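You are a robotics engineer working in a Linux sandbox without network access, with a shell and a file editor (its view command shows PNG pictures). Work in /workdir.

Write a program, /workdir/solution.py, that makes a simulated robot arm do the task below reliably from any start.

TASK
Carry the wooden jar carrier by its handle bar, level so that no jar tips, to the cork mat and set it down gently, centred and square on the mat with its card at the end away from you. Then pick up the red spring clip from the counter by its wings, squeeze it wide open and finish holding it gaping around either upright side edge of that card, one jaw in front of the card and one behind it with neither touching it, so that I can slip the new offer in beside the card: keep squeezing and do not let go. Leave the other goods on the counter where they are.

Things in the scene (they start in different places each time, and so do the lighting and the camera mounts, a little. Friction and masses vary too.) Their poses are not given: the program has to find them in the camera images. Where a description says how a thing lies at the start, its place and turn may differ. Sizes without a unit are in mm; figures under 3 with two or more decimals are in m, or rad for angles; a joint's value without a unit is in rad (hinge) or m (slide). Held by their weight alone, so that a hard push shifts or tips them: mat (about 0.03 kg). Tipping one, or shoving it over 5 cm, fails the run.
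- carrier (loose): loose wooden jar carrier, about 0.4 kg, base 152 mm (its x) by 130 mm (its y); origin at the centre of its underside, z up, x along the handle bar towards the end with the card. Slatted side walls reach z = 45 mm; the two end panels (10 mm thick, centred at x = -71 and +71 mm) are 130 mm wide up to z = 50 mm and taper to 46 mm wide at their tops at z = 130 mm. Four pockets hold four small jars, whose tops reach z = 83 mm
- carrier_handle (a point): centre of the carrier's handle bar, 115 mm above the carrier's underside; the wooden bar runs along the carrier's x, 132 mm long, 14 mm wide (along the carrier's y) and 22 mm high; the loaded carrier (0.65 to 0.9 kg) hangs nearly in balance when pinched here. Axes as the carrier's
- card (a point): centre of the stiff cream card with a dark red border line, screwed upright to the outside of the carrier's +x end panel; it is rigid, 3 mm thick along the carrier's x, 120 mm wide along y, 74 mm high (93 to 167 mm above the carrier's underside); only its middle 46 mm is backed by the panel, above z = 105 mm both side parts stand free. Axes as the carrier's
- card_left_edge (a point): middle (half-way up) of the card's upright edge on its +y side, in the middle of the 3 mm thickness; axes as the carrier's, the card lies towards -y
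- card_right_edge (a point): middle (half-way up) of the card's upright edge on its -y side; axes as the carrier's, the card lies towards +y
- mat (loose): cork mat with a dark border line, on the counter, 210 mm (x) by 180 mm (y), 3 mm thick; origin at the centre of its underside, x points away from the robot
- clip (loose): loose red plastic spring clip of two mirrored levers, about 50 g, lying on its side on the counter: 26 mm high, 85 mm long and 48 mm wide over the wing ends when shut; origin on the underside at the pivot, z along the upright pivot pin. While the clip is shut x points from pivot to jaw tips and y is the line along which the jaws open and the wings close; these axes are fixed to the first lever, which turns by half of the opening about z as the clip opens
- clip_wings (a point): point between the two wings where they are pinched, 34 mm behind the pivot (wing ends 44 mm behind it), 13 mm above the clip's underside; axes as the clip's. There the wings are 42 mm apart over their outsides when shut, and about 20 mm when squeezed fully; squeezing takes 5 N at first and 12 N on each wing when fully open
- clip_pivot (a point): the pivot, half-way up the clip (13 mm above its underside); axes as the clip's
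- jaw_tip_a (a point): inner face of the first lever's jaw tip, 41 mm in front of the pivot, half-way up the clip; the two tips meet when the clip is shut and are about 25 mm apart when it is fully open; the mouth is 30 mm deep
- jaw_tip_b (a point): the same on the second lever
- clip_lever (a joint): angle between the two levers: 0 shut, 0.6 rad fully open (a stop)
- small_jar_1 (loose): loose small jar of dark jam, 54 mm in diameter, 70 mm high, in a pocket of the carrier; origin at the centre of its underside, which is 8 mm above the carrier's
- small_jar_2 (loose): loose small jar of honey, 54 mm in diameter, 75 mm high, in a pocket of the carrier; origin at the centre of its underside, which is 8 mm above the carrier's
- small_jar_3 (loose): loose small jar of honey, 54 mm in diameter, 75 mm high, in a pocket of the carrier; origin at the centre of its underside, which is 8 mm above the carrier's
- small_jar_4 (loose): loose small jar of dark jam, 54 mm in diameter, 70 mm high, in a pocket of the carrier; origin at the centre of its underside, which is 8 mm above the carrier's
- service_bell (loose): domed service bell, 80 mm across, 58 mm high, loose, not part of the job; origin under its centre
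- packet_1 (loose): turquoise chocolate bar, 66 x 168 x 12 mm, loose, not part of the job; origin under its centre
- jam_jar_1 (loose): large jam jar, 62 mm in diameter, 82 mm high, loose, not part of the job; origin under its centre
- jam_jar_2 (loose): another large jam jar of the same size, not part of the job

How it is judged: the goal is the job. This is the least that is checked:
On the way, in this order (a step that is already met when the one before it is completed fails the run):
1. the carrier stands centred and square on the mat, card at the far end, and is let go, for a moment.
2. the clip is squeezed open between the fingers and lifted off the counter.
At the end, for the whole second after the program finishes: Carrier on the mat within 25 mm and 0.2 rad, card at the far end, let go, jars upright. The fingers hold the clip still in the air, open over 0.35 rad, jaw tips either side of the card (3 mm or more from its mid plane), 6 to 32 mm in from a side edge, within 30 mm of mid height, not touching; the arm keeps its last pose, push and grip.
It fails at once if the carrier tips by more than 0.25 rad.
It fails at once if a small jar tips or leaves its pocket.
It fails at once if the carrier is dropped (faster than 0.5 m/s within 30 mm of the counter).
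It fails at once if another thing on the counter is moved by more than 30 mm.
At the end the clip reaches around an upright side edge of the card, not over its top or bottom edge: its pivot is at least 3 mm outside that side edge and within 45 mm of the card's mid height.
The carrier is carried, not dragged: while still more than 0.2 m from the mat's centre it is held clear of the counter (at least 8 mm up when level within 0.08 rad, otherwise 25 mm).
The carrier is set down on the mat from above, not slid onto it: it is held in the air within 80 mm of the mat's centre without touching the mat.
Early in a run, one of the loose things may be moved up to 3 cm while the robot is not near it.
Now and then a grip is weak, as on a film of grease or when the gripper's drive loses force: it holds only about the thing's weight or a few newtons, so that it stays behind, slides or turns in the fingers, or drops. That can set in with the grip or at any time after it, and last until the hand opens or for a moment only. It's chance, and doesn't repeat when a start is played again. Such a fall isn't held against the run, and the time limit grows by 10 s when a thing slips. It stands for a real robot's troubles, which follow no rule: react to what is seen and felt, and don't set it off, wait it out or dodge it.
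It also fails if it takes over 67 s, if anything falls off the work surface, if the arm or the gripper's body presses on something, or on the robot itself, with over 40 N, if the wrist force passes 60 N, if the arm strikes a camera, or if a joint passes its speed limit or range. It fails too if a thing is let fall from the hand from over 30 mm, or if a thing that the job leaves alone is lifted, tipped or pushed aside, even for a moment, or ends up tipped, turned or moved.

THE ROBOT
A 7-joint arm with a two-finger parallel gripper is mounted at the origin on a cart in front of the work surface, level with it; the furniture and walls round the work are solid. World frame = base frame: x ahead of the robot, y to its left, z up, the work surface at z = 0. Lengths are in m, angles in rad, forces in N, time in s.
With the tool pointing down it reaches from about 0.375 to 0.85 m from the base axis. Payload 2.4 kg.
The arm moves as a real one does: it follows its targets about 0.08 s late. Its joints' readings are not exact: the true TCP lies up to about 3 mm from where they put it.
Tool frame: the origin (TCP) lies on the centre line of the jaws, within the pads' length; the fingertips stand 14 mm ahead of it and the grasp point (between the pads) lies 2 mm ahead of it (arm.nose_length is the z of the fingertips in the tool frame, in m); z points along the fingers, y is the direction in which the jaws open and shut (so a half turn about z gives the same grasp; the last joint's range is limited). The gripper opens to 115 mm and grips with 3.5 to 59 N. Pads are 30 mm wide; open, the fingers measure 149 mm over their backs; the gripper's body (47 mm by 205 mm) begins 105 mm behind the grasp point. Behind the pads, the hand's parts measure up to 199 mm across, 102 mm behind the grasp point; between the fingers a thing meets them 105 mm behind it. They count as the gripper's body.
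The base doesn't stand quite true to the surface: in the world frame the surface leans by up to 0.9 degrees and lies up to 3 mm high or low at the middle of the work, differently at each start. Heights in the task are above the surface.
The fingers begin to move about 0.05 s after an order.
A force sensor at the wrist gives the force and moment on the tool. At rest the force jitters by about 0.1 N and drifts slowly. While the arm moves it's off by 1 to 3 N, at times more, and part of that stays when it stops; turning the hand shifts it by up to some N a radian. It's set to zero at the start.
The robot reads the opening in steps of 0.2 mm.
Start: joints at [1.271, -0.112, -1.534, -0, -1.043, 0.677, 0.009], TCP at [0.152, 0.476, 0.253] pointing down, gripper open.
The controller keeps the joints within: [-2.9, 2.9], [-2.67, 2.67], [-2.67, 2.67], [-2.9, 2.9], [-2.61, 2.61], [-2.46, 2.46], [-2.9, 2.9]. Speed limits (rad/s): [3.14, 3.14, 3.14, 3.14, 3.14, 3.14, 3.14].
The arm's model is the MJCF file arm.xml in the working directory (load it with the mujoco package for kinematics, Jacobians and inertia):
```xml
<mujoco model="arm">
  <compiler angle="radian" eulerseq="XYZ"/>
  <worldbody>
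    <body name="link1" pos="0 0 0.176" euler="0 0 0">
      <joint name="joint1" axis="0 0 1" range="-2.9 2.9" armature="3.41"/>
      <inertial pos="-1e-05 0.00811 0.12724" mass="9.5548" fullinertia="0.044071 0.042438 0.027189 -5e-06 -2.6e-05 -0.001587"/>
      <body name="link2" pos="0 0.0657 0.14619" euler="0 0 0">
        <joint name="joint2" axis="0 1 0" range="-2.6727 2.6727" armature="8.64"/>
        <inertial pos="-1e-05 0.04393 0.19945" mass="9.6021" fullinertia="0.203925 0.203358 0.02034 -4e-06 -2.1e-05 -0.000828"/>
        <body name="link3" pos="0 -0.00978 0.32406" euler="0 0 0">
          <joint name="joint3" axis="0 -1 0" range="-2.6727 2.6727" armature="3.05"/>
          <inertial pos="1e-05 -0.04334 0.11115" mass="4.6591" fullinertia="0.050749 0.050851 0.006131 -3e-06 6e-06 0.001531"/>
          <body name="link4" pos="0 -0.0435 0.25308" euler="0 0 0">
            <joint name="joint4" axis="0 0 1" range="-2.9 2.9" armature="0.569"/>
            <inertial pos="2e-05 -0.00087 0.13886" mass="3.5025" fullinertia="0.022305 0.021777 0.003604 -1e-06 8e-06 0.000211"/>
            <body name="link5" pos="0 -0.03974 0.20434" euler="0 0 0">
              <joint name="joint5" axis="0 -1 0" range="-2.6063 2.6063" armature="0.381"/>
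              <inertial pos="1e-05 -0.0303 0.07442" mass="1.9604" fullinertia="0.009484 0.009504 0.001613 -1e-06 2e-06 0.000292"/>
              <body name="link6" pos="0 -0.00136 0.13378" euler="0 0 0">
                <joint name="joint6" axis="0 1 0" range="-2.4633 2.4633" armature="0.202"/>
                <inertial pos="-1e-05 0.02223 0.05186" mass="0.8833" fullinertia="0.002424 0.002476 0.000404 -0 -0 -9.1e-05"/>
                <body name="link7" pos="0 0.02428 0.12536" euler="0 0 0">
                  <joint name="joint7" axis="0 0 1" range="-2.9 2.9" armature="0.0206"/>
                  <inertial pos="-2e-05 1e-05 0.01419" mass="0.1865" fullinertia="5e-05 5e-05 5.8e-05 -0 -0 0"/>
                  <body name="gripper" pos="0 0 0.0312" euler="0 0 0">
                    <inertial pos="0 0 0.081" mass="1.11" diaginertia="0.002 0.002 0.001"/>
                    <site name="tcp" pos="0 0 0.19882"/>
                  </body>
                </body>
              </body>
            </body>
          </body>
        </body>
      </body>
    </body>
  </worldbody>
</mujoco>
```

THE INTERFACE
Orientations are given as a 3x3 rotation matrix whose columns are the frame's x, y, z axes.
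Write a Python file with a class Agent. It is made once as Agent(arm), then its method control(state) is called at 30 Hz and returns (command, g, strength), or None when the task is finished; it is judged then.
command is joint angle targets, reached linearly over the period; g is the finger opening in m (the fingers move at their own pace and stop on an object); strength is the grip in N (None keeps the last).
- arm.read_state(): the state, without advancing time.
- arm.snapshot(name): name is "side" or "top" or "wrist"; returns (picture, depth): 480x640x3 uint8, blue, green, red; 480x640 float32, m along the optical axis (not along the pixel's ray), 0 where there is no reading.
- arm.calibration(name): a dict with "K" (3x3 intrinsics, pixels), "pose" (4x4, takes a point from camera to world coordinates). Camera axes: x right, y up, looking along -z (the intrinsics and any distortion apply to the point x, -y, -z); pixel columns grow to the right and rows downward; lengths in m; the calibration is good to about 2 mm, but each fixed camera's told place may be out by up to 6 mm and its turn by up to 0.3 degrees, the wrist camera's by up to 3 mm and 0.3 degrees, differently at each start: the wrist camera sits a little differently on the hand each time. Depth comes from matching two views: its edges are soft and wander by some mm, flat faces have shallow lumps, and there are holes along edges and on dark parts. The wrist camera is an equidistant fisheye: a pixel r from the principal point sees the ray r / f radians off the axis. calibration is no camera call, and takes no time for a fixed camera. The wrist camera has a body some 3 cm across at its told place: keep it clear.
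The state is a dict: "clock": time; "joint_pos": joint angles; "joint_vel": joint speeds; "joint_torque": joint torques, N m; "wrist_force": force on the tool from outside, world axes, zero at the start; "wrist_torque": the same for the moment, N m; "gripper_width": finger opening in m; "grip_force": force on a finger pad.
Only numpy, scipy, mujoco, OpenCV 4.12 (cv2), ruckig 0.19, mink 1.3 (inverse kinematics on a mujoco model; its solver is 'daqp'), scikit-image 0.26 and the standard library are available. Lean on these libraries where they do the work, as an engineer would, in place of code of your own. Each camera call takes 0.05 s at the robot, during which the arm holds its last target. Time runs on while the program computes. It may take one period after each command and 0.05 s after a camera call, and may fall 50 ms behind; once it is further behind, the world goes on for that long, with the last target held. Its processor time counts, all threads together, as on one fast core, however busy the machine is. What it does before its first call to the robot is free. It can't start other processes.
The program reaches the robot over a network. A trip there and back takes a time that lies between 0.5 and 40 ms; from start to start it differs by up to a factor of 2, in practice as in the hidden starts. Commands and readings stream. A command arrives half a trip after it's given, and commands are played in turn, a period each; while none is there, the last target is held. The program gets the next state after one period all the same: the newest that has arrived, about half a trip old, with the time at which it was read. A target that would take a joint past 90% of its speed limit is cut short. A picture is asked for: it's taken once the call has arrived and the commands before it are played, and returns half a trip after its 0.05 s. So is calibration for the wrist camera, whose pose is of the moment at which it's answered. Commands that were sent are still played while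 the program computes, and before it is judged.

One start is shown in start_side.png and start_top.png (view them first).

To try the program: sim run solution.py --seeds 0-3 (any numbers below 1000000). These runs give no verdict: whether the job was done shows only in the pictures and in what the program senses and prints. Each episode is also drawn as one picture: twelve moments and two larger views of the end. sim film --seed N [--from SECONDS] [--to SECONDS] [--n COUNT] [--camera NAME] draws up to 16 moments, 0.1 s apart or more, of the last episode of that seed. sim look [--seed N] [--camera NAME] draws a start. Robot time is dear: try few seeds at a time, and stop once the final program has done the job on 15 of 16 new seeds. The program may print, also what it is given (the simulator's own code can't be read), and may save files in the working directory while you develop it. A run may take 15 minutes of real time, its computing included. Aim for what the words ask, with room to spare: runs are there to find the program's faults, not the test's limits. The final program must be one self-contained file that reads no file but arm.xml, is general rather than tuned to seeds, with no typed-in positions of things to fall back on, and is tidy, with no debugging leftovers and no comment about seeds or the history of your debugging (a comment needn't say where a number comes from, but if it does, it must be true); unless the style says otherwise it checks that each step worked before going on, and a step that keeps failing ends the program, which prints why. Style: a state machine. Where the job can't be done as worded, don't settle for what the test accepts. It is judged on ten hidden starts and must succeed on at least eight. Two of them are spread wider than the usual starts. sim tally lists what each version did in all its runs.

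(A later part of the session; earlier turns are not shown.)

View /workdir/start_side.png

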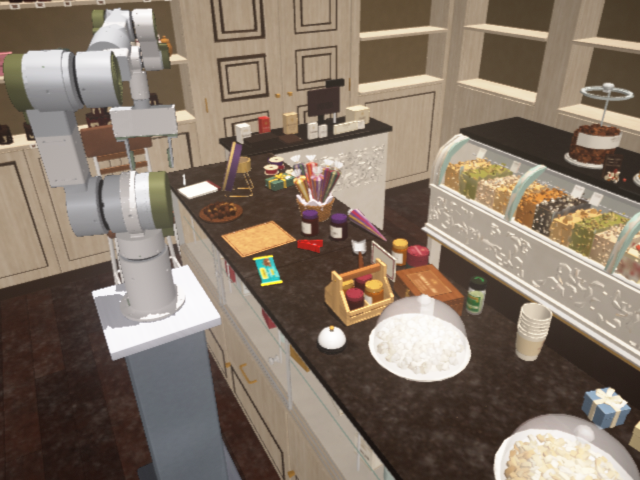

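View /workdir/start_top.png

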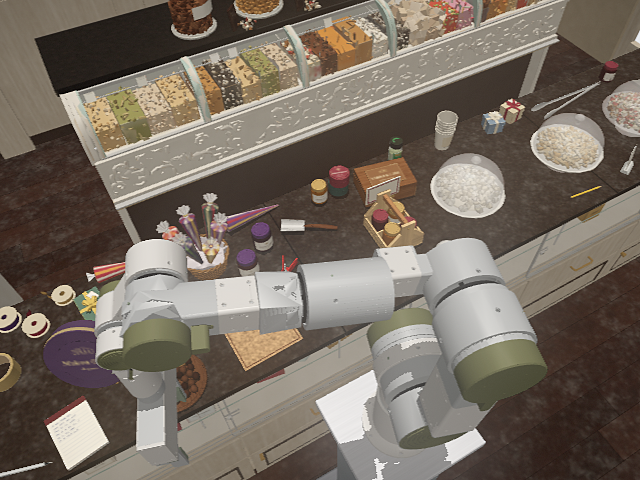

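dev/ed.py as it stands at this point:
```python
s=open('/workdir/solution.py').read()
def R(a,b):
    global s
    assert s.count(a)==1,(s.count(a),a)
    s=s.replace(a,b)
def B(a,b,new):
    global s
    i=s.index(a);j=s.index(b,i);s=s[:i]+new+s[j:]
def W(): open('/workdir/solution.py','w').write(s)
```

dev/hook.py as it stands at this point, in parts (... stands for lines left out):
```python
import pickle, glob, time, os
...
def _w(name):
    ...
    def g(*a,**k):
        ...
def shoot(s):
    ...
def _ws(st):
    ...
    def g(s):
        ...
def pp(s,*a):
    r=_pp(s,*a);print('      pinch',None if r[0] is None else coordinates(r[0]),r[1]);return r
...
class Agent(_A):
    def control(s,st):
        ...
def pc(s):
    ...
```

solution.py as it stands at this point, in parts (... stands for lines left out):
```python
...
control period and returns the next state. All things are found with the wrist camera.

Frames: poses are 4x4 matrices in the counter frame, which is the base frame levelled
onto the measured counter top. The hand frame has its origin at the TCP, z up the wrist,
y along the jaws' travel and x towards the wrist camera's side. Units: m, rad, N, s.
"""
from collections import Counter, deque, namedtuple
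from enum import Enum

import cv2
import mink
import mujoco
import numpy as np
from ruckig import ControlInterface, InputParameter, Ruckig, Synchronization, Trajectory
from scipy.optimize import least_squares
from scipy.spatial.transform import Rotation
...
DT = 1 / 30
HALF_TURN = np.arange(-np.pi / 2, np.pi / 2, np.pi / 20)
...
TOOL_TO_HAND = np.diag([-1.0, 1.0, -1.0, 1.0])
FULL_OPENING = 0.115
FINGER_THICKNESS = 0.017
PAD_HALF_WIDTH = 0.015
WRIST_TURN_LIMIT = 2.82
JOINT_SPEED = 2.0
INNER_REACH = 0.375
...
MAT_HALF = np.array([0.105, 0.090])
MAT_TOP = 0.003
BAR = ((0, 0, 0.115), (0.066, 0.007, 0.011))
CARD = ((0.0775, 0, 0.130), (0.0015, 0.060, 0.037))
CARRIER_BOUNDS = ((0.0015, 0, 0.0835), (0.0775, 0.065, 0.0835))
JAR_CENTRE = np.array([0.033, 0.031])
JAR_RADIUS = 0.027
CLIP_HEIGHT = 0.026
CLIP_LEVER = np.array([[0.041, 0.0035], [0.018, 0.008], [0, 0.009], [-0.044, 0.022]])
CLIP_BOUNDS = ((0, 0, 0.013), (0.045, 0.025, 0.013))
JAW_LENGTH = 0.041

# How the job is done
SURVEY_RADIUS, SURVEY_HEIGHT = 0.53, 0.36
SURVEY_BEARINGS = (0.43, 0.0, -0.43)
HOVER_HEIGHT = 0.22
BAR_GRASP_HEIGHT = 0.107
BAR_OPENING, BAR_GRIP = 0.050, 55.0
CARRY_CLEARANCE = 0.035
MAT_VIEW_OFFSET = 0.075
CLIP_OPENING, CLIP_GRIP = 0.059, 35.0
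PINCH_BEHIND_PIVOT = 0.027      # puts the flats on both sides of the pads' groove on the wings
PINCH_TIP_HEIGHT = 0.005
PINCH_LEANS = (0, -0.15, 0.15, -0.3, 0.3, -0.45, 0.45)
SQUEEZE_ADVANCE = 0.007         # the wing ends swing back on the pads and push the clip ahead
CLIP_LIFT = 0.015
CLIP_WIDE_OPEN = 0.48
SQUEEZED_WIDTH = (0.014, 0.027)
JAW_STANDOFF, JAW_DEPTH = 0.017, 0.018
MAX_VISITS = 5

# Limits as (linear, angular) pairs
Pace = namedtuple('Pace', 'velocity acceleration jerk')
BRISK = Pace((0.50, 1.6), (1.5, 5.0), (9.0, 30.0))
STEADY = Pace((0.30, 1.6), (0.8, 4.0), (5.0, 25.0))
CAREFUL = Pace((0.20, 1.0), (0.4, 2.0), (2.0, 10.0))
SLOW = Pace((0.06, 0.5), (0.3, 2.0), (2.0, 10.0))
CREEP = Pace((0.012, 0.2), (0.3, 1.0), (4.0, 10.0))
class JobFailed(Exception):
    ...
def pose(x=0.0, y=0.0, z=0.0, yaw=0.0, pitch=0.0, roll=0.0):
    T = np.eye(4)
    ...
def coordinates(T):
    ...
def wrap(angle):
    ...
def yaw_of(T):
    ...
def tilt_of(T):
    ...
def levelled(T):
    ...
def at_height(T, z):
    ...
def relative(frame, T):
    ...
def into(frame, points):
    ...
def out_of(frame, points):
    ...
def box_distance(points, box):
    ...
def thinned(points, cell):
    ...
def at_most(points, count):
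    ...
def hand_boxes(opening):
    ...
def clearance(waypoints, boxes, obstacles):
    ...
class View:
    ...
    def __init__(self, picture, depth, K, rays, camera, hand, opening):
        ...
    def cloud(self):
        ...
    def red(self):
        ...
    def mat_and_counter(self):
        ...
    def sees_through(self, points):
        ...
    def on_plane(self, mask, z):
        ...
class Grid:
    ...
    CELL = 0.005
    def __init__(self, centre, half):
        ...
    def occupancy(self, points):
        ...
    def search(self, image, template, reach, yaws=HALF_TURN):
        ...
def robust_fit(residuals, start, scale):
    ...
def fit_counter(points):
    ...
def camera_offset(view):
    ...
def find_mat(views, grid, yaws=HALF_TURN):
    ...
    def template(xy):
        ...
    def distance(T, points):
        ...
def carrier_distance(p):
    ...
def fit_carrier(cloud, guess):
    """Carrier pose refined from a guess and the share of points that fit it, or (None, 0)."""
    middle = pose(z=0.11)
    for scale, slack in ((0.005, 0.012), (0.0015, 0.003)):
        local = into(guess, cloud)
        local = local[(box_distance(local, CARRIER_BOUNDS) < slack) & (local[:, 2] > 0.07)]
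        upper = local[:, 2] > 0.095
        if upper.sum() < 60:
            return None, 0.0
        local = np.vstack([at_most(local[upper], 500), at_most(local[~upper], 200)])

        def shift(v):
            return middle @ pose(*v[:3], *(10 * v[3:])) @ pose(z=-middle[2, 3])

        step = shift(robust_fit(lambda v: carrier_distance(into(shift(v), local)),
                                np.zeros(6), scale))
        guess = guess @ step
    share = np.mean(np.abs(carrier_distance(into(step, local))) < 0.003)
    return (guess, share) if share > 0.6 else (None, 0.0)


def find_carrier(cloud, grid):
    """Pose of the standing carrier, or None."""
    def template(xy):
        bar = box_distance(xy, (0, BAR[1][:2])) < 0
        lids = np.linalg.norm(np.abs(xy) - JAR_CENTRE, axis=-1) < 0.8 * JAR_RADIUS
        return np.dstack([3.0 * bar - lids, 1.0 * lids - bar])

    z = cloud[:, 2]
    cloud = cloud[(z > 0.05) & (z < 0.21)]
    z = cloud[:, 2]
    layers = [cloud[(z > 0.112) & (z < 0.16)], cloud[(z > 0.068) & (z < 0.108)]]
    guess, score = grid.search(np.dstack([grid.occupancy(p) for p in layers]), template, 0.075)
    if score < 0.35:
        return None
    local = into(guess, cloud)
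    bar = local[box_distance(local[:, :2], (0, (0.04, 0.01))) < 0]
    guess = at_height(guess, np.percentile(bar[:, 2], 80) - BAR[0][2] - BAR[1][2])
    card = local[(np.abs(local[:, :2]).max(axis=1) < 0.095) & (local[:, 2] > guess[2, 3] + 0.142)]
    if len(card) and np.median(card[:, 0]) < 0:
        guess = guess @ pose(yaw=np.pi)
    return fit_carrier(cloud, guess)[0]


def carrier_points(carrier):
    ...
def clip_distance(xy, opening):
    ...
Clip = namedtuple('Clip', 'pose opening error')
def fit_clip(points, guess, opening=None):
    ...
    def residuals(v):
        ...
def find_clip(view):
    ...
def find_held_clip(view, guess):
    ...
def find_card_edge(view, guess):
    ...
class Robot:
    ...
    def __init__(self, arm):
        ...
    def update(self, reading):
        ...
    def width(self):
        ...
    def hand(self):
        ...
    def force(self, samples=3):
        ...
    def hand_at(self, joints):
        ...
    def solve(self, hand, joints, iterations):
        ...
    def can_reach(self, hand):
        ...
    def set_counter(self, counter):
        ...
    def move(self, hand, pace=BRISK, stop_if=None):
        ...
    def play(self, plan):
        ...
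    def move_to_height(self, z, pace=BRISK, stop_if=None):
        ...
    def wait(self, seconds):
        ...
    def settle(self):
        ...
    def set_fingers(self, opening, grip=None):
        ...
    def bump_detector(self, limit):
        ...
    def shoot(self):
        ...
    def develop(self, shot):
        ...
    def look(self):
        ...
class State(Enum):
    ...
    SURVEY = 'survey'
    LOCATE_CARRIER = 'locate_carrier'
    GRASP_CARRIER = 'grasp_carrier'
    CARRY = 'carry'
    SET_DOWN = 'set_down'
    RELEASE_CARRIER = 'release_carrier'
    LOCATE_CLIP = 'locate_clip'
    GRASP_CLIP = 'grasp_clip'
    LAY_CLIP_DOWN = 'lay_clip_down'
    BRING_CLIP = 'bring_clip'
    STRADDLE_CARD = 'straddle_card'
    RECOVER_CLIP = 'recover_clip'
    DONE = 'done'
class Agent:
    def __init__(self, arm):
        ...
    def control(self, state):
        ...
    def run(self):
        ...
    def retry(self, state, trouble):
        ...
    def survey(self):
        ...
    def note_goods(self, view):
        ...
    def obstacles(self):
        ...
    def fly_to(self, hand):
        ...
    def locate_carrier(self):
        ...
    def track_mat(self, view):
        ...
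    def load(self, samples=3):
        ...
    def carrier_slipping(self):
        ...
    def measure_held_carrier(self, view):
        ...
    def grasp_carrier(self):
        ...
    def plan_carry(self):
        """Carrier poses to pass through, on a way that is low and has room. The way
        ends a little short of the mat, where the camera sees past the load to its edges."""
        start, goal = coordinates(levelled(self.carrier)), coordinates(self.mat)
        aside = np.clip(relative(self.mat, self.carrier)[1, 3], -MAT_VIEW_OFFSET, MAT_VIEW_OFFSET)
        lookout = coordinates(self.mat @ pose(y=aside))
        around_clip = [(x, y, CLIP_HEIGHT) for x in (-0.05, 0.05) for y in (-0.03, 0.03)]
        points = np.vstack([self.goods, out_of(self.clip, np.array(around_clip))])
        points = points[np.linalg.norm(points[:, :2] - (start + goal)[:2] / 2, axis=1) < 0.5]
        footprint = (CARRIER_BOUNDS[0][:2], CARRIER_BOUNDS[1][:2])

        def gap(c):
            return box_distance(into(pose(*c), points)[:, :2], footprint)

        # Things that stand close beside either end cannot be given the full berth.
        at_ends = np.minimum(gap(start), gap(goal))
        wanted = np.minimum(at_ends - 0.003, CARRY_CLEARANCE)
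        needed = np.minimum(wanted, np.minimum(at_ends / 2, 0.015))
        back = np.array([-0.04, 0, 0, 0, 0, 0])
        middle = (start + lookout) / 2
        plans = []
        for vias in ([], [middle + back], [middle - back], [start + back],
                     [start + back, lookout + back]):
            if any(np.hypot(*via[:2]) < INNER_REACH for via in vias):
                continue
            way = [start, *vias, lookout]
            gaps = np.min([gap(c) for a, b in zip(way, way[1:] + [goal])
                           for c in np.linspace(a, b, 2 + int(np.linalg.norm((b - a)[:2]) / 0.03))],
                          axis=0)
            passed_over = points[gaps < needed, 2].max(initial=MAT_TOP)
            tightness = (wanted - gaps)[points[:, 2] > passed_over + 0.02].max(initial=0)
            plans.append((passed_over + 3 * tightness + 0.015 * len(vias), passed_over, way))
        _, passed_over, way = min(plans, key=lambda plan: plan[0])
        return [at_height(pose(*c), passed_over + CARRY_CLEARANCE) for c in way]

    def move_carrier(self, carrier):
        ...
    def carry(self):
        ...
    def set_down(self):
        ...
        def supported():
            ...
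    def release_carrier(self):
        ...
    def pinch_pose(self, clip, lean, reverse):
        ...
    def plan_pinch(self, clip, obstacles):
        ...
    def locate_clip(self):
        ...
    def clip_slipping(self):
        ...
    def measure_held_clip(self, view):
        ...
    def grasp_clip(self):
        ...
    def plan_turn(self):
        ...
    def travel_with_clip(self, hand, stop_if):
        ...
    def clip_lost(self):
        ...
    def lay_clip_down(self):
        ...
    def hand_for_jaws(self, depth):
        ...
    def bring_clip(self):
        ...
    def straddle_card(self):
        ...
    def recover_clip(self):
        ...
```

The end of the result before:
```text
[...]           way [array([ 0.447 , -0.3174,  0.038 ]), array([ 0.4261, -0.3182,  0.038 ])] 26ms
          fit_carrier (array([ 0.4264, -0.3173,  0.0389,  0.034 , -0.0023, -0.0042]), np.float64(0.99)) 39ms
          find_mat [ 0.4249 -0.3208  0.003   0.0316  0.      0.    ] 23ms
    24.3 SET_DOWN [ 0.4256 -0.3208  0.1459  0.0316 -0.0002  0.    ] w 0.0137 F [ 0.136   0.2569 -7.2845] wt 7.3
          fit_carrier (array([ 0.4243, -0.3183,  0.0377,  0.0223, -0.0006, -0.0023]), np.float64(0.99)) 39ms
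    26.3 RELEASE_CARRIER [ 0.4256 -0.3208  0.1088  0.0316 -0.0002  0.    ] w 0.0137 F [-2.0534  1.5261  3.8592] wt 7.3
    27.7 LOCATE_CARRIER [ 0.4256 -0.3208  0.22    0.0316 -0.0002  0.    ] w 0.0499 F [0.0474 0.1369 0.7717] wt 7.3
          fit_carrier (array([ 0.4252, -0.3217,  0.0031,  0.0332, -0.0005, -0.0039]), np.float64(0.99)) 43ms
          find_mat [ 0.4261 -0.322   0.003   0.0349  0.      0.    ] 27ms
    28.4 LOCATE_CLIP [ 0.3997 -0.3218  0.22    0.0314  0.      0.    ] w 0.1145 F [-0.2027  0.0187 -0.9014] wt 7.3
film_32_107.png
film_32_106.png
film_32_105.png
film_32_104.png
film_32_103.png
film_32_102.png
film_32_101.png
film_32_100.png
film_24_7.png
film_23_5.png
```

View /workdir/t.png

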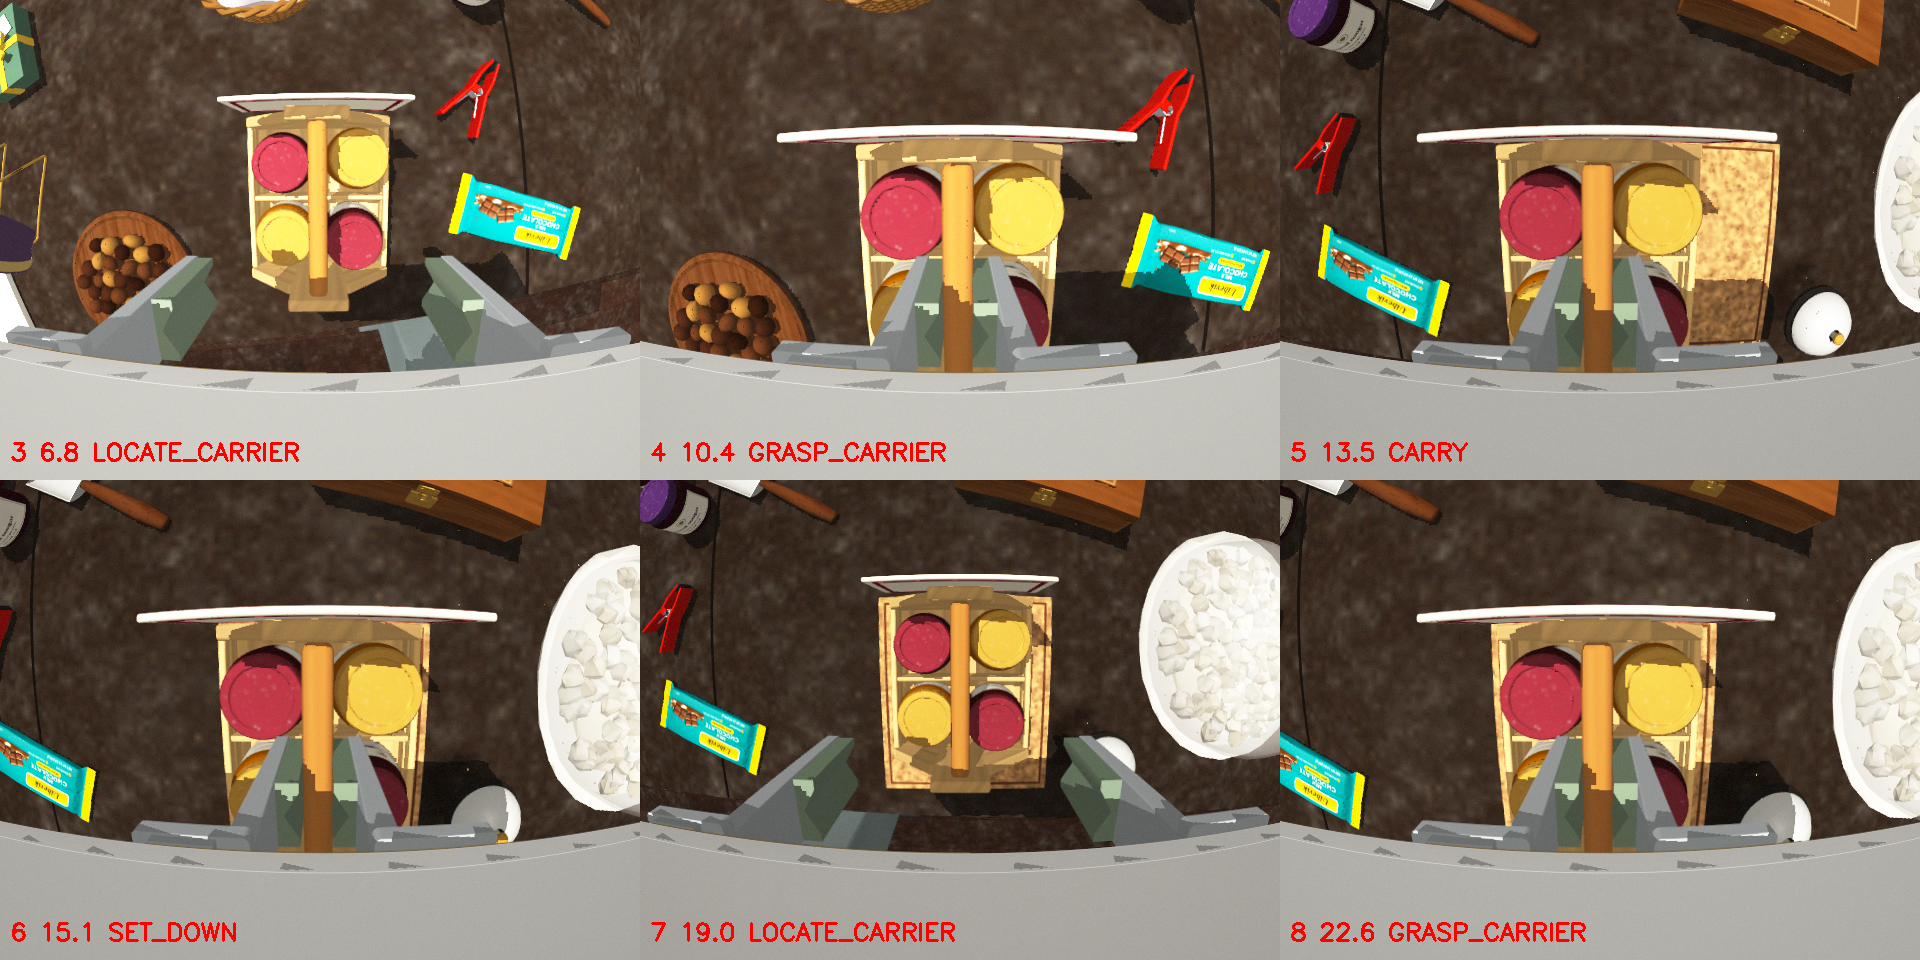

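```bash
cd /workdir; cat > dev/e8.py <<'E'
from ed import *
R("MAT_VIEW_OFFSET = 0.075","LOOKOUT_BACK, LOOKOUT_ASIDE = 0.025, 0.075")
R("-MAT_VIEW_OFFSET, MAT_VIEW_OFFSET)","-LOOKOUT_ASIDE, LOOKOUT_ASIDE)")
R("self.mat @ pose(y=aside)","self.mat @ pose(-LOOKOUT_BACK, aside)")
W()
E
cd dev; python e8.py; cd ..; sed -n '/^# -* arm/,$p' solution.py; awk 'length>100{print FILENAME": "FNR": "length}' solution.py
```

```text
# ---------------------------------------------------------------- arm

class Robot:
    """Hand motion, gripper, force sensing and wrist camera. Motions are generators."""

    def __init__(self, arm):
        self.arm = arm
        model = mujoco.MjModel.from_xml_path('arm.xml')
        self.configuration = mink.Configuration(model)
        self.reach_task = mink.FrameTask('tcp', 'site', position_cost=1.0, orientation_cost=0.5)
        self.posture_task = mink.PostureTask(model, cost=[0, 0.01, 0.01, 0.01, 0.01, 0.01, 0])
        self.limits = [mink.ConfigurationLimit(model)]
        self.planner = Ruckig(6)
        self.counter = np.eye(4)
        self.forces = deque(maxlen=8)
        self.opening, self.grip = FULL_OPENING, 20.0

        self.reading = arm.read_state()
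        self.joints = np.array(self.reading['joint_pos'])
        self.posture_task.set_target(self.joints)
        self.target = coordinates(self.hand_at(self.joints))
        self.mount = None
        self.K = np.array(arm.calibration('wrist')['K'])
        pixels = np.mgrid[:480, :640][::-1].transpose(1, 2, 0)
        xy = (pixels - self.K[:2, 2]) / np.diag(self.K)[:2]
        angle = np.linalg.norm(xy, axis=-1, keepdims=True) + 1e-9
        self.rays = np.dstack([xy * np.tan(angle) / angle * [1, -1],
                               -np.ones((480, 640))]).astype(np.float32)

    def update(self, reading):
        self.reading = reading
        self.forces.append(np.array(reading['wrist_force']))

    @property
    def width(self):
        return self.reading['gripper_width']

    @property
    def hand(self):
        return self.hand_at(self.reading['joint_pos'])

    def force(self, samples=3):
        return np.mean(list(self.forces)[-samples:], axis=0)

    def hand_at(self, joints):
        self.configuration.update(np.asarray(joints))
        tool = self.configuration.get_transform_frame_to_world('tcp', 'site').as_matrix()
        return relative(self.counter, tool @ TOOL_TO_HAND)

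    def solve(self, hand, joints, iterations):
        self.configuration.update(joints)
        self.reach_task.set_target(mink.SE3.from_matrix(self.counter @ hand @ TOOL_TO_HAND))
        for _ in range(iterations):
            step = mink.solve_ik(self.configuration, [self.reach_task, self.posture_task],
                                 1.0, 'daqp', damping=1e-6, limits=self.limits)
            self.configuration.integrate_inplace(step, 1.0)
        return self.configuration.q.copy()

    def can_reach(self, hand):
        x, y, _, yaw = coordinates(hand)[:4]
        joints = self.joints.copy()
        joints[0] = np.arctan2(y, x)
        joints[6] = np.clip(joints[0] - yaw, -WRIST_TURN_LIMIT, WRIST_TURN_LIMIT)
        joints = self.solve(hand, joints, 12)
        miss = np.abs(relative(hand, self.hand_at(joints)) - np.eye(4)).max()
        return miss < 0.002 and abs(joints[6]) < WRIST_TURN_LIMIT

    def set_counter(self, counter):
        self.counter = counter
        self.target = coordinates(self.hand_at(self.joints))

    def move(self, hand, pace=BRISK, stop_if=None):
        """Move in a straight line. Brakes and returns False once stop_if() is true."""
        plan = InputParameter(6)
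        plan.synchronization = Synchronization.Phase
        plan.max_velocity, plan.max_acceleration, plan.max_jerk = (
            np.repeat(limit, 3).tolist() for limit in pace)
        plan.current_position = self.target.tolist()
        plan.target_position = coordinates(hand).tolist()
        for sample in self.play(plan):
            yield
            if stop_if and stop_if():
                plan.current_position, plan.current_velocity, plan.current_acceleration = sample
                plan.control_interface = ControlInterface.Velocity
                plan.synchronization = Synchronization.No
                plan.max_acceleration = np.repeat(BRISK.acceleration, 3).tolist()
                plan.max_jerk = (3 * np.repeat(BRISK.jerk, 3)).tolist()
                yield from self.play(plan)
                return False
        return True

    def play(self, plan):
        """Set the joint targets along a plan, period by period, and yield each sample.
        The plan's clock is slowed wherever a joint would turn too fast."""
        trajectory = Trajectory(6)
        self.planner.calculate(plan, trajectory)
        time, step = 0.0, DT
        while time < trajectory.duration:
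            time = min(time + step, trajectory.duration)
            sample = trajectory.at_time(time)
            self.target, before = np.array(sample[0]), self.joints
            self.joints = self.solve(pose(*self.target), before, 2)
            speed = np.abs(self.joints - before).max() / step
            step = DT * JOINT_SPEED / np.clip(speed, JOINT_SPEED, 4 * JOINT_SPEED)
            yield sample

    def move_to_height(self, z, pace=BRISK, stop_if=None):
        return (yield from self.move(at_height(pose(*self.target), z), pace, stop_if))

    def wait(self, seconds):
        for _ in range(round(seconds / DT)):
            yield

    def settle(self):
        yield from self.wait(0.17)
        for _ in range(12):
            if np.abs(self.reading['joint_vel']).max() < 0.012:
                break
            yield

    def set_fingers(self, opening, grip=None):
        """Order an opening and wait until the fingers have stopped."""
        self.opening, self.grip = opening, grip or self.grip
        widths = deque(maxlen=5)
        yield from self.wait(0.1)
        for _ in range(60):
            yield
            widths.append(self.width)
            if len(widths) == widths.maxlen and np.ptp(widths) < 0.0005:
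                break

    def bump_detector(self, limit):
        """A test for the wrist force having left its present value by more than the limit."""
        rest = self.force(5)
        return lambda: np.linalg.norm(self.force(2) - rest) > limit

    def shoot(self):
        """Come to rest and take a wrist picture; returns (picture, depth, joints, width)."""
        yield from self.settle()
        if self.mount is None:
            camera = relative(self.counter, self.arm.calibration('wrist')['pose'])
            self.mount = relative(self.hand_at(self.arm.read_state()['joint_pos']), camera)
        picture, depth = self.arm.snapshot('wrist')
        self.reading = self.arm.read_state()
        return picture, depth, self.reading['joint_pos'], self.width

    def develop(self, shot):
        picture, depth, joints, width = shot
        hand = self.hand_at(joints)
        return View(picture, depth, self.K, self.rays, hand @ self.mount, hand, width)

    def look(self):
        return self.develop((yield from self.shoot()))


# ---------------------------------------------------------------- the job

class State(Enum):
    """Each value names the Agent method that runs the state."""
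    SURVEY = 'survey'
    LOCATE_CARRIER = 'locate_carrier'
    GRASP_CARRIER = 'grasp_carrier'
    CARRY = 'carry'
    SET_DOWN = 'set_down'
    RELEASE_CARRIER = 'release_carrier'
    LOCATE_CLIP = 'locate_clip'
    GRASP_CLIP = 'grasp_clip'
    LAY_CLIP_DOWN = 'lay_clip_down'
    BRING_CLIP = 'bring_clip'
    STRADDLE_CARD = 'straddle_card'
    RECOVER_CLIP = 'recover_clip'
    DONE = 'done'


class Agent:
    def __init__(self, arm):
        self.robot = Robot(arm)
        self.mat = self.carrier = self.clip = self.edge = None
        self.goods = np.empty((0, 3))   # points on everything that must be left alone
        self.held = None            # pose of the held thing in the hand frame
        self.tare = self.weight = 0.0
        self.pinch = None           # hand pose at which the clip is taken
        self.lay_pose = None        # hand pose at which the clip can be laid down
        self.trouble = 'no cause noted'
        self.machine = self.run()

    def control(self, state):
        self.robot.update(state)
        try:
            next(self.machine)
        except StopIteration:
            return None
        except JobFailed as failure:
            print(f'Job abandoned: {failure}')
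            return None
        return self.robot.joints, self.robot.opening, self.robot.grip

    def run(self):
        state, visits = State.SURVEY, Counter()
        while state is not State.DONE:
            visits[state] += 1
            if visits[state] > MAX_VISITS + (state is State.LOCATE_CARRIER):
                raise JobFailed(f'{state.name} keeps failing: {self.trouble}')
            state = yield from getattr(self, state.value)()
        print('Job done: the carrier is on the mat and the clip gapes around the card.')

    def retry(self, state, trouble):
        self.trouble = trouble
        print(f'{self.robot.reading["clock"]:.1f} s: {trouble}; going to {state.name}')
        return state

    # ------------------------------------------------------------ looking about

    def survey(self):
        """Scan the reachable counter from above for its top, the things and the goods."""
        robot = self.robot
        robot.opening = FULL_OPENING
        first = robot.mount is None
        x, y, z, yaw = robot.target[:4]
        yield from robot.move(pose(x, y, SURVEY_HEIGHT, yaw))
        shots = []
        for bearing in SURVEY_BEARINGS:
            xy = SURVEY_RADIUS * np.array([np.cos(bearing), np.sin(bearing)])
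            yield from robot.move(pose(*xy, SURVEY_HEIGHT))
            shots.append((yield from robot.shoot()))
        if first:
            view = robot.develop(shots[1])
            robot.mount[:3, 3] -= camera_offset(view)
            robot.set_counter(fit_counter(view.cloud()))
        views = [robot.develop(shot) for shot in shots]
        grid = Grid((SURVEY_RADIUS, 0), 0.65)
        clip = min(filter(None, map(find_clip, views)), key=lambda fit: fit.error, default=None)
        found = {'mat': find_mat(views, grid),
                 'carrier': find_carrier(np.vstack([view.cloud() for view in views]), grid),
                 'clip': clip and levelled(clip.pose)}
        for name, thing in found.items():
            if thing is not None:
                setattr(self, name, thing)
        missing = [name for name in found if getattr(self, name) is None]
        if missing:
            return self.retry(State.SURVEY, f'cannot find the {" or the ".join(missing)}')
        for view in views:
            self.note_goods(view)
        return State.LOCATE_CARRIER

    def note_goods(self, view):
        """Bring the map of all that stands on the counter, but carrier and clip, up to date."""
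        cloud = view.cloud()
        kept = self.goods[~view.sees_through(self.goods)]
        points = thinned(np.vstack([cloud[cloud[:, 2] > 0.007], kept]), 0.006)
        points = points[box_distance(into(self.carrier, points), CARRIER_BOUNDS) > 0.006]
        local = into(self.clip, points)
        on_clip = box_distance(local, CLIP_BOUNDS) < 0.008
        on_clip[on_clip] = clip_distance(local[on_clip, :2], 0.0) < 0.010
        self.goods = points[~on_clip]

    def obstacles(self):
        return np.vstack([self.goods, carrier_points(self.carrier)])

    def fly_to(self, hand):
        """Take the empty hand to a pose above the counter, over any tall goods on the way."""
        robot = self.robot
        start = pose(*robot.target)
        tall = self.goods[self.goods[:, 2] > HOVER_HEIGHT - 0.06]
        if clearance([start, hand], hand_boxes(robot.opening), tall) < 0.01:
            yield from robot.move_to_height(SURVEY_HEIGHT)
            yield from robot.move(at_height(hand, SURVEY_HEIGHT))
        yield from robot.move(hand)

    # ------------------------------------------------------------ the carrier

    def locate_carrier(self):
        """Look at the carrier from close by, and judge whether it stands well on the mat."""
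        robot = self.robot
        robot.opening = FULL_OPENING
        hover = at_height(levelled(self.carrier) @ pose(x=-0.025), HOVER_HEIGHT)
        if not robot.can_reach(hover):
            raise JobFailed('the carrier is out of reach')
        yield from self.fly_to(hover)
        view = yield from robot.look()
        carrier = find_carrier(view.cloud(), Grid(self.carrier[:2, 3], 0.25))
        if carrier is None:
            return self.retry(State.SURVEY, 'the carrier is not where it was')
        self.carrier = carrier
        self.note_goods(view)
        if np.linalg.norm(carrier[:2, 3] - self.mat[:2, 3]) > 0.1:
            return State.GRASP_CARRIER
        self.track_mat(view)
        offset = relative(self.mat, carrier)
        if np.hypot(*offset[:2, 3]) > 0.010 or abs(yaw_of(offset)) > 0.06 or tilt_of(offset) > 0.06:
            return self.retry(State.GRASP_CARRIER, 'the carrier is not centred and square')
        return State.LOCATE_CLIP

    def track_mat(self, view):
        yaws = yaw_of(self.mat) + np.linspace(-0.3, 0.3, 7)
        mat = find_mat([view], Grid(self.mat[:2, 3], 0.23), yaws)
        if mat is not None:
            self.mat = mat

    def load(self, samples=3):
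        return self.tare - self.robot.force(samples)[2]

    def carrier_slipping(self):
        return self.robot.width < 0.008 or self.load() < 0.4 * self.weight

    def measure_held_carrier(self, view):
        """Update the carrier's pose, also in the hand; False if it is not seen there."""
        carrier, _ = fit_carrier(view.cloud(), view.hand @ self.held)
        if carrier is None:
            return False
        # The pads keep the bar centred and aligned; it can only slide and pitch between them.
        x, _, z, _, pitch, _ = coordinates(relative(view.hand, carrier))
        self.held = pose(x, 0, z, pitch=pitch)
        self.carrier = view.hand @ self.held
        return True

    def grasp_carrier(self):
        """Pinch the bar, lift a little and check that the carrier hangs in the fingers."""
        robot = self.robot
        robot.opening = BAR_OPENING
        grasp = self.carrier @ pose(z=BAR_GRASP_HEIGHT)
        if tilt_of(grasp) < 0.04:
            grasp = levelled(grasp)
        yield from robot.move(grasp @ pose(z=0.085))
        yield from robot.set_fingers(BAR_OPENING)
        if not (yield from robot.move(grasp, CAREFUL, robot.bump_detector(10))):
            return self.retry(State.RELEASE_CARRIER, 'bumped on the way down to the bar')
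        yield from robot.settle()
        self.tare = robot.force(4)[2]
        yield from robot.set_fingers(0, BAR_GRIP)
        if not 0.009 < robot.width < 0.020:
            return self.retry(State.RELEASE_CARRIER, 'the bar is not between the fingers')
        self.held = relative(grasp, self.carrier)
        height = self.held[2, 3]
        rise = 0.015 + 0.1 * tilt_of(grasp)
        yield from robot.move(pose(z=rise) @ grasp, SLOW)
        view = yield from robot.look()
        self.weight = self.load(4)
        seen = self.measure_held_carrier(view)
        if self.weight < 4 or not seen or self.held[2, 3] < height - 0.005:
            return self.retry(State.SET_DOWN, 'the carrier did not come up with the hand')
< truncated lines 342-351 >
...(relative(self.mat, self.carrier)[1, 3], -LOOKOUT_ASIDE, LOOKOUT_ASIDE)
        lookout = coordinates(self.mat @ pose(-LOOKOUT_BACK, aside))
        around_clip = [(x, y, CLIP_HEIGHT) for x in (-0.05, 0.05) for y in (-0.03, 0.03)]
        points = np.vstack([self.goods, out_of(self.clip, np.array(around_clip))])
        points = points[np.linalg.norm(points[:, :2] - (start + goal)[:2] / 2, axis=1) < 0.5]
        footprint = (CARRIER_BOUNDS[0][:2], CARRIER_BOUNDS[1][:2])

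        def gap(c):
            return box_distance(into(pose(*c), points)[:, :2], footprint)

        # Things that stand close beside either end cannot be given the full berth.
        at_ends = np.minimum(gap(start), gap(goal))
        wanted = np.minimum(at_ends - 0.003, CARRY_CLEARANCE)
        needed = np.minimum(wanted, np.minimum(at_ends / 2, 0.015))
        back = np.array([-0.04, 0, 0, 0, 0, 0])
        middle = (start + lookout) / 2
        plans = []
        for vias in ([], [middle + back], [middle - back], [start + back],
                     [start + back, lookout + back]):
            if any(np.hypot(*via[:2]) < INNER_REACH for via in vias):
                continue
            way = [start, *vias, lookout]
            gaps = np.min([gap(c) for a, b in zip(way, way[1:] + [goal])
                           for c in np.linspace(a, b, 2 + int(np.linalg.norm((b - a)[:2]) / 0.03))],
                          axis=0)
            passed_over = points[gaps < needed, 2].max(initial=MAT_TOP)
            tightness = (wanted - gaps)[points[:, 2] > passed_over + 0.02].max(initial=0)
            plans.append((passed_over + 3 * tightness + 0.015 * len(vias), passed_over, way))
        _, passed_over, way = min(plans, key=lambda plan: plan[0])
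        return [at_height(pose(*c), passed_over + CARRY_CLEARANCE) for c in way]

    def move_carrier(self, carrier):
        """Move the held carrier to a pose; False if the hand no longer bears it."""
        robot = self.robot
        hand = carrier @ np.linalg.inv(self.held)
        while not (yield from robot.move(hand, STEADY, self.carrier_slipping)):
            yield from robot.settle()
            if self.carrier_slipping():
                return False
        return True

    def carry(self):
        """Carry the load level to just above the mat, taking a fresh look on the way."""
        way = self.plan_carry()
        for waypoint in way:
            if not (yield from self.move_carrier(waypoint)):
                return self.retry(State.RELEASE_CARRIER, 'the carrier slipped out')
        view = yield from self.robot.look()
        self.measure_held_carrier(view)
        self.track_mat(view)
        for height in (way[-1][2, 3], MAT_TOP + CARRY_CLEARANCE):
            if not (yield from self.move_carrier(at_height(self.mat, height))):
                return self.retry(State.RELEASE_CARRIER, 'the carrier slipped out')
        return State.SET_DOWN

    def set_down(self):
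        """Lower the carrier until what is under it takes its weight."""
        robot = self.robot

        def supported():
            return self.load(1) < max(2.0, 0.4 * self.weight)

        self.measure_held_carrier((yield from robot.look()))
        touch = MAT_TOP + robot.target[2] - (pose(*robot.target) @ self.held)[2, 3]
        if robot.target[2] > touch + 0.006 and not supported():
            yield from robot.move_to_height(touch + 0.006, SLOW, supported)
        for _ in range(MAX_VISITS):
            yield from robot.move_to_height(robot.target[2] - 0.016, CREEP, supported)
            yield from robot.settle()
            if supported():
                return State.RELEASE_CARRIER
        raise JobFailed('the carrier does not come to rest when lowered')

    def release_carrier(self):
        robot = self.robot
        if self.held is not None:
            self.carrier = levelled(robot.hand @ self.held)
        self.held = None
        yield from robot.set_fingers(BAR_OPENING)
        yield from robot.move_to_height(max(HOVER_HEIGHT, robot.target[2]))
        return State.LOCATE_CARRIER

    # ------------------------------------------------------------ the clip

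    def pinch_pose(self, clip, lean, reverse):
        """Hand pose on the wings, leaning along the clip, the camera over jaws or wings."""
        nose = self.robot.arm.nose_length
        height = PINCH_TIP_HEIGHT + nose * np.cos(lean) + PAD_HALF_WIDTH * abs(np.sin(lean))
        back = PINCH_BEHIND_PIVOT - (height - CLIP_HEIGHT / 2) * np.tan(lean)
        return clip @ pose(-back, 0, height, pitch=lean) @ pose(yaw=np.pi * reverse)

    def plan_pinch(self, clip, obstacles):
        """(hand pose, room) of the most upright pinch with room about it, or (None, 0).
        The camera goes over the jaws if the wrist can turn that far."""
        best = (None, 0.0)
        for reverse in (False, True):
            for lean in PINCH_LEANS:
                hand = self.pinch_pose(clip, lean, reverse)
                if not self.robot.can_reach(hand):
                    if lean == 0:
                        break
                    continue
                room = clearance([pose(z=0.08) @ hand, hand], hand_boxes(CLIP_OPENING), obstacles)
                if room > 0.008:
                    return hand, room
                if room > best[1] + 0.002:
                    best = (hand, room)
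        return best

    def locate_clip(self):
        """Look at the clip from straight above, turned as for the pinch, and plan the pinch."""
        robot = self.robot
        robot.opening = CLIP_OPENING
        for _ in range(3):
            hover = at_height(self.pinch_pose(self.clip, 0, False), HOVER_HEIGHT)
            if not robot.can_reach(hover):
                hover = hover @ pose(x=2 * PINCH_BEHIND_PIVOT, yaw=np.pi)
            yield from self.fly_to(hover)
            view = yield from robot.look()
            clip = find_clip(view)
            if clip is None:
                break
            shift = relative(self.clip, clip.pose)
            self.clip = levelled(clip.pose)
            if np.hypot(*shift[:2, 3]) < 0.04 and abs(yaw_of(shift)) < 0.5:
                self.note_goods(view)
                self.pinch, _ = self.plan_pinch(self.clip, self.obstacles())
                if self.pinch is None:
                    raise JobFailed('there is no room for the hand about the clip')
                return State.GRASP_CLIP
        return self.retry(State.SURVEY, 'the clip is not where it was')

    def clip_slipping(self):
        return not SQUEEZED_WIDTH[0] < self.robot.width < SQUEEZED_WIDTH[1]

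    def measure_held_clip(self, view):
        """Update the clip's pose in the hand; False unless it sits as pinched and is wide open."""
        clip = find_held_clip(view, levelled(view.hand @ self.held))
        if clip is None or clip.opening < CLIP_WIDE_OPEN or self.clip_slipping():
            return False
        expected = relative(self.pinch, self.clip @ pose(x=SQUEEZE_ADVANCE))
        slide = relative(view.hand, clip.pose)[:3, 3] - expected[:3, 3]
        if tilt_of(clip.pose) > 0.12 or np.linalg.norm(slide) > 0.009:
            return False
        tips = clip.pose @ pose(JAW_LENGTH, 0, CLIP_HEIGHT / 2)
        self.held = relative(view.hand, levelled(tips) @ pose(-JAW_LENGTH, 0, -CLIP_HEIGHT / 2))
        return True

    def grasp_clip(self):
        """Squeeze the wings, lift a little and check that the clip came up wide open."""
        robot = self.robot
        self.lay_pose = self.pinch
        self.held = relative(self.pinch, self.clip)
        yield from robot.move(at_height(self.pinch, HOVER_HEIGHT))
        bumped = robot.bump_detector(10)
        if not ((yield from robot.move(pose(z=0.035) @ self.pinch, CAREFUL, bumped))
                and (yield from robot.move(self.pinch, SLOW, bumped))):
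            yield from robot.move_to_height(HOVER_HEIGHT)
            return self.retry(State.LOCATE_CLIP, 'bumped on the way down to the clip')
        yield from robot.settle()
        yield from robot.set_fingers(0, CLIP_GRIP)
        if self.clip_slipping():
            return self.retry(State.LAY_CLIP_DOWN, 'the clip did not squeeze open')
        yield from robot.move(pose(z=CLIP_LIFT) @ self.pinch, CAREFUL)
        if self.held[0, 0] < 0:
            self.lay_pose = self.plan_turn()
            return self.retry(State.LAY_CLIP_DOWN, 'the jaws point away from the camera')
        if not self.measure_held_clip((yield from robot.look())):
            return self.retry(State.LAY_CLIP_DOWN, 'the clip did not come up level and open')
        return State.BRING_CLIP

    def plan_turn(self):
        """Hand pose that lays the clip where it can be pinched with the camera over its jaws."""
        obstacles = self.obstacles()
        best = (self.pinch, 0.0)
        for turn in (0.8, -0.8, 1.3, -1.3):
            clip = self.clip @ pose(yaw=turn)
            lay, again = clip @ np.linalg.inv(self.held), self.pinch_pose(clip, 0, False)
            if not (self.robot.can_reach(lay) and self.robot.can_reach(again)):
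                continue
            room = min(clearance([self.pinch, lay], hand_boxes(CLIP_OPENING), obstacles),
                       clearance([self.clip, clip], [CLIP_BOUNDS], obstacles))
            if room > best[1] + 0.003:
                best = (lay, room)
            if room > 0.012:
                break
        return best[0]

    def travel_with_clip(self, hand, stop_if):
        """Go up, across at the lowest height that is clear, and down to a hand pose."""
        robot = self.robot
        start, obstacles = pose(*robot.target), self.obstacles()
        jaws = (out_of(self.held, np.array([0.016, 0, CLIP_HEIGHT / 2])), (0.026, 0.022, 0.016))
        lowest = max(start[2, 3], hand[2, 3])
        for z in [lowest] + [z for z in (0.14, HOVER_HEIGHT, SURVEY_HEIGHT) if z > lowest]:
            way = [at_height(start, z), at_height(hand, z)]
            if clearance(way, hand_boxes(robot.width) + [jaws], obstacles) > 0.007:
                break
        for waypoint in way + [hand]:
            if not (yield from robot.move(waypoint, STEADY, stop_if)):
                return False
        return True

    def clip_lost(self):
        return self.robot.width < SQUEEZED_WIDTH[0]

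    def lay_clip_down(self):
        """Put the clip on the counter and let go, so that it can be taken afresh."""
        robot = self.robot
        if robot.target[2] > self.lay_pose[2, 3] + 0.005:
            above = pose(z=CLIP_LIFT) @ self.lay_pose
            if not (yield from self.travel_with_clip(above, self.clip_lost)):
                return State.RECOVER_CLIP
            yield from robot.move(self.lay_pose, SLOW, robot.bump_detector(6))
            yield from robot.settle()
        self.clip = levelled(pose(*robot.target) @ self.held)
        yield from robot.set_fingers(CLIP_OPENING)
        yield from robot.move_to_height(HOVER_HEIGHT, STEADY)
        return State.LOCATE_CLIP

    def hand_for_jaws(self, depth):
        """Hand pose that has the jaw tips the given way in from the card's edge."""
        return self.edge @ pose(depth - JAW_LENGTH, 0, -CLIP_HEIGHT / 2) @ np.linalg.inv(self.held)

    def bring_clip(self):
        """Take the clip to just outside the nearer side edge of the card that has room."""
        robot = self.robot
        card = levelled(self.carrier @ pose(*CARD[0]))
        edges = [card @ pose(y=side * CARD[1][1], yaw=-side * np.pi / 2) for side in (1, -1)]
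        edges.sort(key=lambda edge: np.linalg.norm(edge[:2, 3] - robot.target[:2]))
        for self.edge in edges:
            way = [self.hand_for_jaws(depth) for depth in (-JAW_STANDOFF, JAW_DEPTH)]
            if (all(map(robot.can_reach, way))
                    and clearance(way, hand_boxes(robot.width), self.goods) > 0.005):
                break
        else:
            raise JobFailed('there is no room for the hand at either edge of the card')
        if not (yield from self.travel_with_clip(way[0], self.clip_slipping)):
            return self.retry(State.RECOVER_CLIP, 'the grip on the clip gave way')
        return State.STRADDLE_CARD

    def straddle_card(self):
        """Look, and move the jaws around the edge, until the picture shows them in place."""
        robot = self.robot
        for _ in range(MAX_VISITS):
            view, before = (yield from robot.look()), self.held
            if not self.measure_held_clip(view):
                return self.retry(State.RECOVER_CLIP, 'the clip has shifted in the fingers')
            creep = np.linalg.norm(self.held[:3, 3] - before[:3, 3])
            edge = find_card_edge(view, self.edge)
            if edge is None:
                continue
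            self.edge = edge
            tips = relative(edge, view.hand @ self.held) @ pose(JAW_LENGTH, 0, CLIP_HEIGHT / 2)
            depth, across, height = tips[:3, 3]
            if (abs(depth - JAW_DEPTH) < 0.004 and abs(across) < 0.0025 and abs(height) < 0.008
                    and abs(yaw_of(tips)) < 0.1 and creep < 0.002):
                yield
                if not self.clip_slipping():
                    return State.DONE
            bumped = robot.bump_detector(5)
            for goal in (min(depth, JAW_DEPTH), JAW_DEPTH):
                if not (yield from robot.move(self.hand_for_jaws(goal), SLOW,
                                              lambda: self.clip_slipping() or bumped())):
                    return self.retry(State.RECOVER_CLIP, 'the clip slipped or touched the card')
        raise JobFailed('cannot see the jaws in place around the card')

    def recover_clip(self):
        """Find out what became of the clip and choose how to go on."""
        robot = self.robot
        view = yield from robot.look()
        if self.clip_lost():
            self.clip = at_height(levelled(view.hand @ self.held), 0)
            yield from robot.move_to_height(max(HOVER_HEIGHT, robot.target[2]))
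            robot.opening = FULL_OPENING
            clip = find_clip((yield from robot.look()))
            self.clip = levelled(clip.pose) if clip else self.clip
            return self.retry(State.LOCATE_CLIP if clip else State.SURVEY, 'the clip has fallen')
        tips = relative(self.edge, view.hand @ self.held) @ pose(JAW_LENGTH, 0, CLIP_HEIGHT / 2)
        at_card = box_distance(tips[:3, 3], ((0.02, 0, 0), (0.025, 0.02, 0.04))) < 0
        if at_card and tips[0, 3] > 0.008 and robot.width > 0.035:
            # The clip has shut on the card and holds itself there: squeeze it anew.
            yield from robot.set_fingers(robot.width + 0.01)
            yield from robot.set_fingers(0, CLIP_GRIP)
            return State.STRADDLE_CARD
        if at_card:
            back = -(tips[0, 3] + JAW_STANDOFF) * self.edge[:3, 0]
            yield from robot.move(pose(*back) @ pose(*robot.target), SLOW)
            view = yield from robot.look()
        return State.BRING_CLIP if self.measure_held_clip(view) else State.LAY_CLIP_DOWN
```

```bash
cd /workdir; cat > dev/e9.py <<'E'
from ed import *
import ed
B("    def run(self):","    # ------------------------------------------------------------ looking about",'''    def run(self):
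        state = State.SURVEY
        while state is not State.DONE:
            state = yield from getattr(self, state.value)()
        print('Job done: the carrier is on the mat and the clip gapes around the card.')

    def retry(self, state, trouble):
        """Report a step that did not work and return the state that mends it, or give up."""
        self.troubles[trouble] += 1
        if self.troubles[trouble] >= MAX_TRIES:
            raise JobFailed(f'{trouble}, {MAX_TRIES} times over')
        print(f'{self.robot.reading["clock"]:.1f} s: {trouble}; going to {state.name}')
        return state

''')
B("        self.goods = np.empty((0, 3))","        self.machine",'''        self.goods = np.empty((0, 3))   # points on everything that must be left alone
        self.held = None                # pose of the held thing in the hand frame
        self.pinch = None               # hand pose at which the clip is taken
        self.lay_pose = None            # hand pose at which the clip can be laid down
        self.tare = self.weight = 0.0
        self.survey_radii = cycle(SURVEY_RADII)
        self.troubles = Counter()
''')
R("from enum import Enum\n","from enum import Enum\nfrom itertools import cycle\n")
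R("MAX_VISITS = 5\n","MAX_TRIES = 4\nMAX_CORRECTIONS = 6\n")
ed.s=ed.s.replace("range(MAX_VISITS)","range(MAX_CORRECTIONS)")
R("SURVEY_RADIUS, SURVEY_HEIGHT = 0.53, 0.36\n","SURVEY_HEIGHT = 0.36\nSURVEY_RADII = (0.53, 0.60, 0.47)   # a repeated survey looks from elsewhere\n")
R("        shots = []\n","        radius, shots = next(self.survey_radii), []\n")
R("xy = SURVEY_RADIUS * np","xy = radius * np")
R("Grid((SURVEY_RADIUS, 0), 0.65)","Grid((radius, 0), 0.65)")
R("CARRY_CLEARANCE = 0.035","CARRY_CLEARANCE = 0.038")
R('"""Carrier pose refined from a guess and the share of points that fit it, or (None, 0)."""','"""Carrier pose refined from a guess, or None if too few of the points fit it."""')
R("            return None, 0.0\n","            return None\n")
R("return (guess, share) if share > 0.6 else (None, 0.0)","return guess if share > 0.6 else None")
R("return fit_carrier(cloud, guess)[0]","return fit_carrier(cloud, guess)")
R("carrier, _ = fit_carrier(","carrier = fit_carrier(")
R('''        for self.edge in edges:
''','''        for edge in edges:
            self.edge = edge
''')
R('''        tips = relative(self.edge, view.hand @ self.held) @ pose(JAW_LENGTH, 0, CLIP_HEIGHT / 2)
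        at_card''','''        tips = self.jaw_tips(view)
        at_card''')
R('''            tips = relative(edge, view.hand @ self.held) @ pose(JAW_LENGTH, 0, CLIP_HEIGHT / 2)
''','''            tips = self.jaw_tips(view)
''')
R('''    def bring_clip(self):''','''    def jaw_tips(self, view):
        """Pose of the point between the jaw tips, in the frame of the card's edge."""
        return relative(self.edge, view.hand @ self.held) @ pose(JAW_LENGTH, 0, CLIP_HEIGHT / 2)

    def bring_clip(self):''')
R('''        """(hand pose, room) of the most upright pinch with room about it, or (None, 0).
''','''        """Hand pose of the most upright pinch with room about it, or None.
''')
R("                    return hand, room\n","                    return hand\n")
R("                    best = (hand, room)\n        return best\n","                    best = (hand, room)\n        return best[0]\n")
R("self.pinch, _ = self.plan_pinch","self.pinch = self.plan_pinch")
R('''    def release_carrier(self):
''','''    def release_carrier(self):
        """Open the fingers and rise clear of the card."""
''')
R("    def develop(self, shot):\n",'''    def develop(self, shot):
        """Turn a shot into a View, with the present camera mount and counter frame."""
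''')
W()
E
cd dev; python e9.py; cd ..
sed -i "/elif name=='fit_carrier'/d; s/None if r\[0\] is None else coordinates(r\[0\]),r\[1\]);return r/None if r is None else coordinates(r));return r/" dev/hook.py
grep -n "MAX_VISITS\|SURVEY_RADIUS\b\|self.trouble\b" solution.py; awk 'length>100{print FNR": "length}' solution.py; md5sum solution.py
sim run solution.py --seeds 200-207 | tee dev/f1.txt
```

```text
b060e2310fb12f29c301a083d9ed6f84  solution.py
seed 200: ran (30.96 s, 0.61 s of it while the program computed)
  peaks (forces smoothed over 0.04 s; joint_speed as a share of its limit): {'wrist_N': 10.44, 'joint_speed': 0.48}
  printed:
    Job done: the carrier is on the mat and the clip gapes around the card.
seed 201: ran (31.57 s, 0.65 s of it while the program computed)
  peaks (forces smoothed over 0.04 s; joint_speed as a share of its limit): {'wrist_N': 9.85, 'joint_speed': 0.47}
  printed:
    Job done: the carrier is on the mat and the clip gapes around the card.
seed 202: ran (40.54 s, 0.72 s of it while the program computed)
  peaks (forces smoothed over 0.04 s; joint_speed as a share of its limit): {'wrist_N': 9.25, 'joint_speed': 0.56}
  printed:
    24.4 s: the jaws point away from the camera; going to LAY_CLIP_DOWN
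    Job done: the carrier is on the mat and the clip gapes around the card.
seed 203: ran (30.92 s, 0.58 s of it while the program computed)
  peaks (forces smoothed over 0.04 s; joint_speed as a share of its limit): {'wrist_N': 9.84, 'joint_speed': 0.59}
  printed:
    Job done: the carrier is on the mat and the clip gapes around the card.
seed 204: ran (29.91 s, 0.67 s of it while the program computed)
  peaks (forces smoothed over 0.04 s; joint_speed as a share of its limit): {'wrist_N': 9.17, 'joint_speed': 0.64}
  printed:
    Job done: the carrier is on the mat and the clip gapes around the card.
seed 205: ran (31.46 s, 0.84 s of it while the program computed)
  peaks (forces smoothed over 0.04 s; joint_speed as a share of its limit): {'wrist_N': 10.8, 'joint_speed': 0.44}
  printed:
    Job done: the carrier is on the mat and the clip gapes around the card.
seed 206: ran (32.02 s, 0.88 s of it while the program computed)
  peaks (forces smoothed over 0.04 s; joint_speed as a share of its limit): {'wrist_N': 8.4, 'joint_speed': 0.56}
  printed:
    Job done: the carrier is on the mat and the clip gapes around the card.
seed 207: ran (30.82 s, 0.78 s of it while the program computed)
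  peaks (forces smoothed over 0.04 s; joint_speed as a share of its limit): {'wrist_N': 10.35, 'joint_speed': 0.48}
  printed:
    Job done: the carrier is on the mat and the clip gapes around the card.
seed 200 drawn, picture: /workdir/pics/film_40_200.png
seed 201 drawn, picture: /workdir/pics/film_40_201.png
seed 202 drawn, picture: /workdir/pics/film_40_202.png
seed 203 drawn, picture: /workdir/pics/film_40_203.png
seed 204 drawn, picture: /workdir/pics/film_40_204.png
seed 205 drawn, picture: /workdir/pics/film_40_205.png
seed 206 drawn, picture: /workdir/pics/film_40_206.png
seed 207 drawn, picture: /workdir/pics/film_40_207.png
8 run
```

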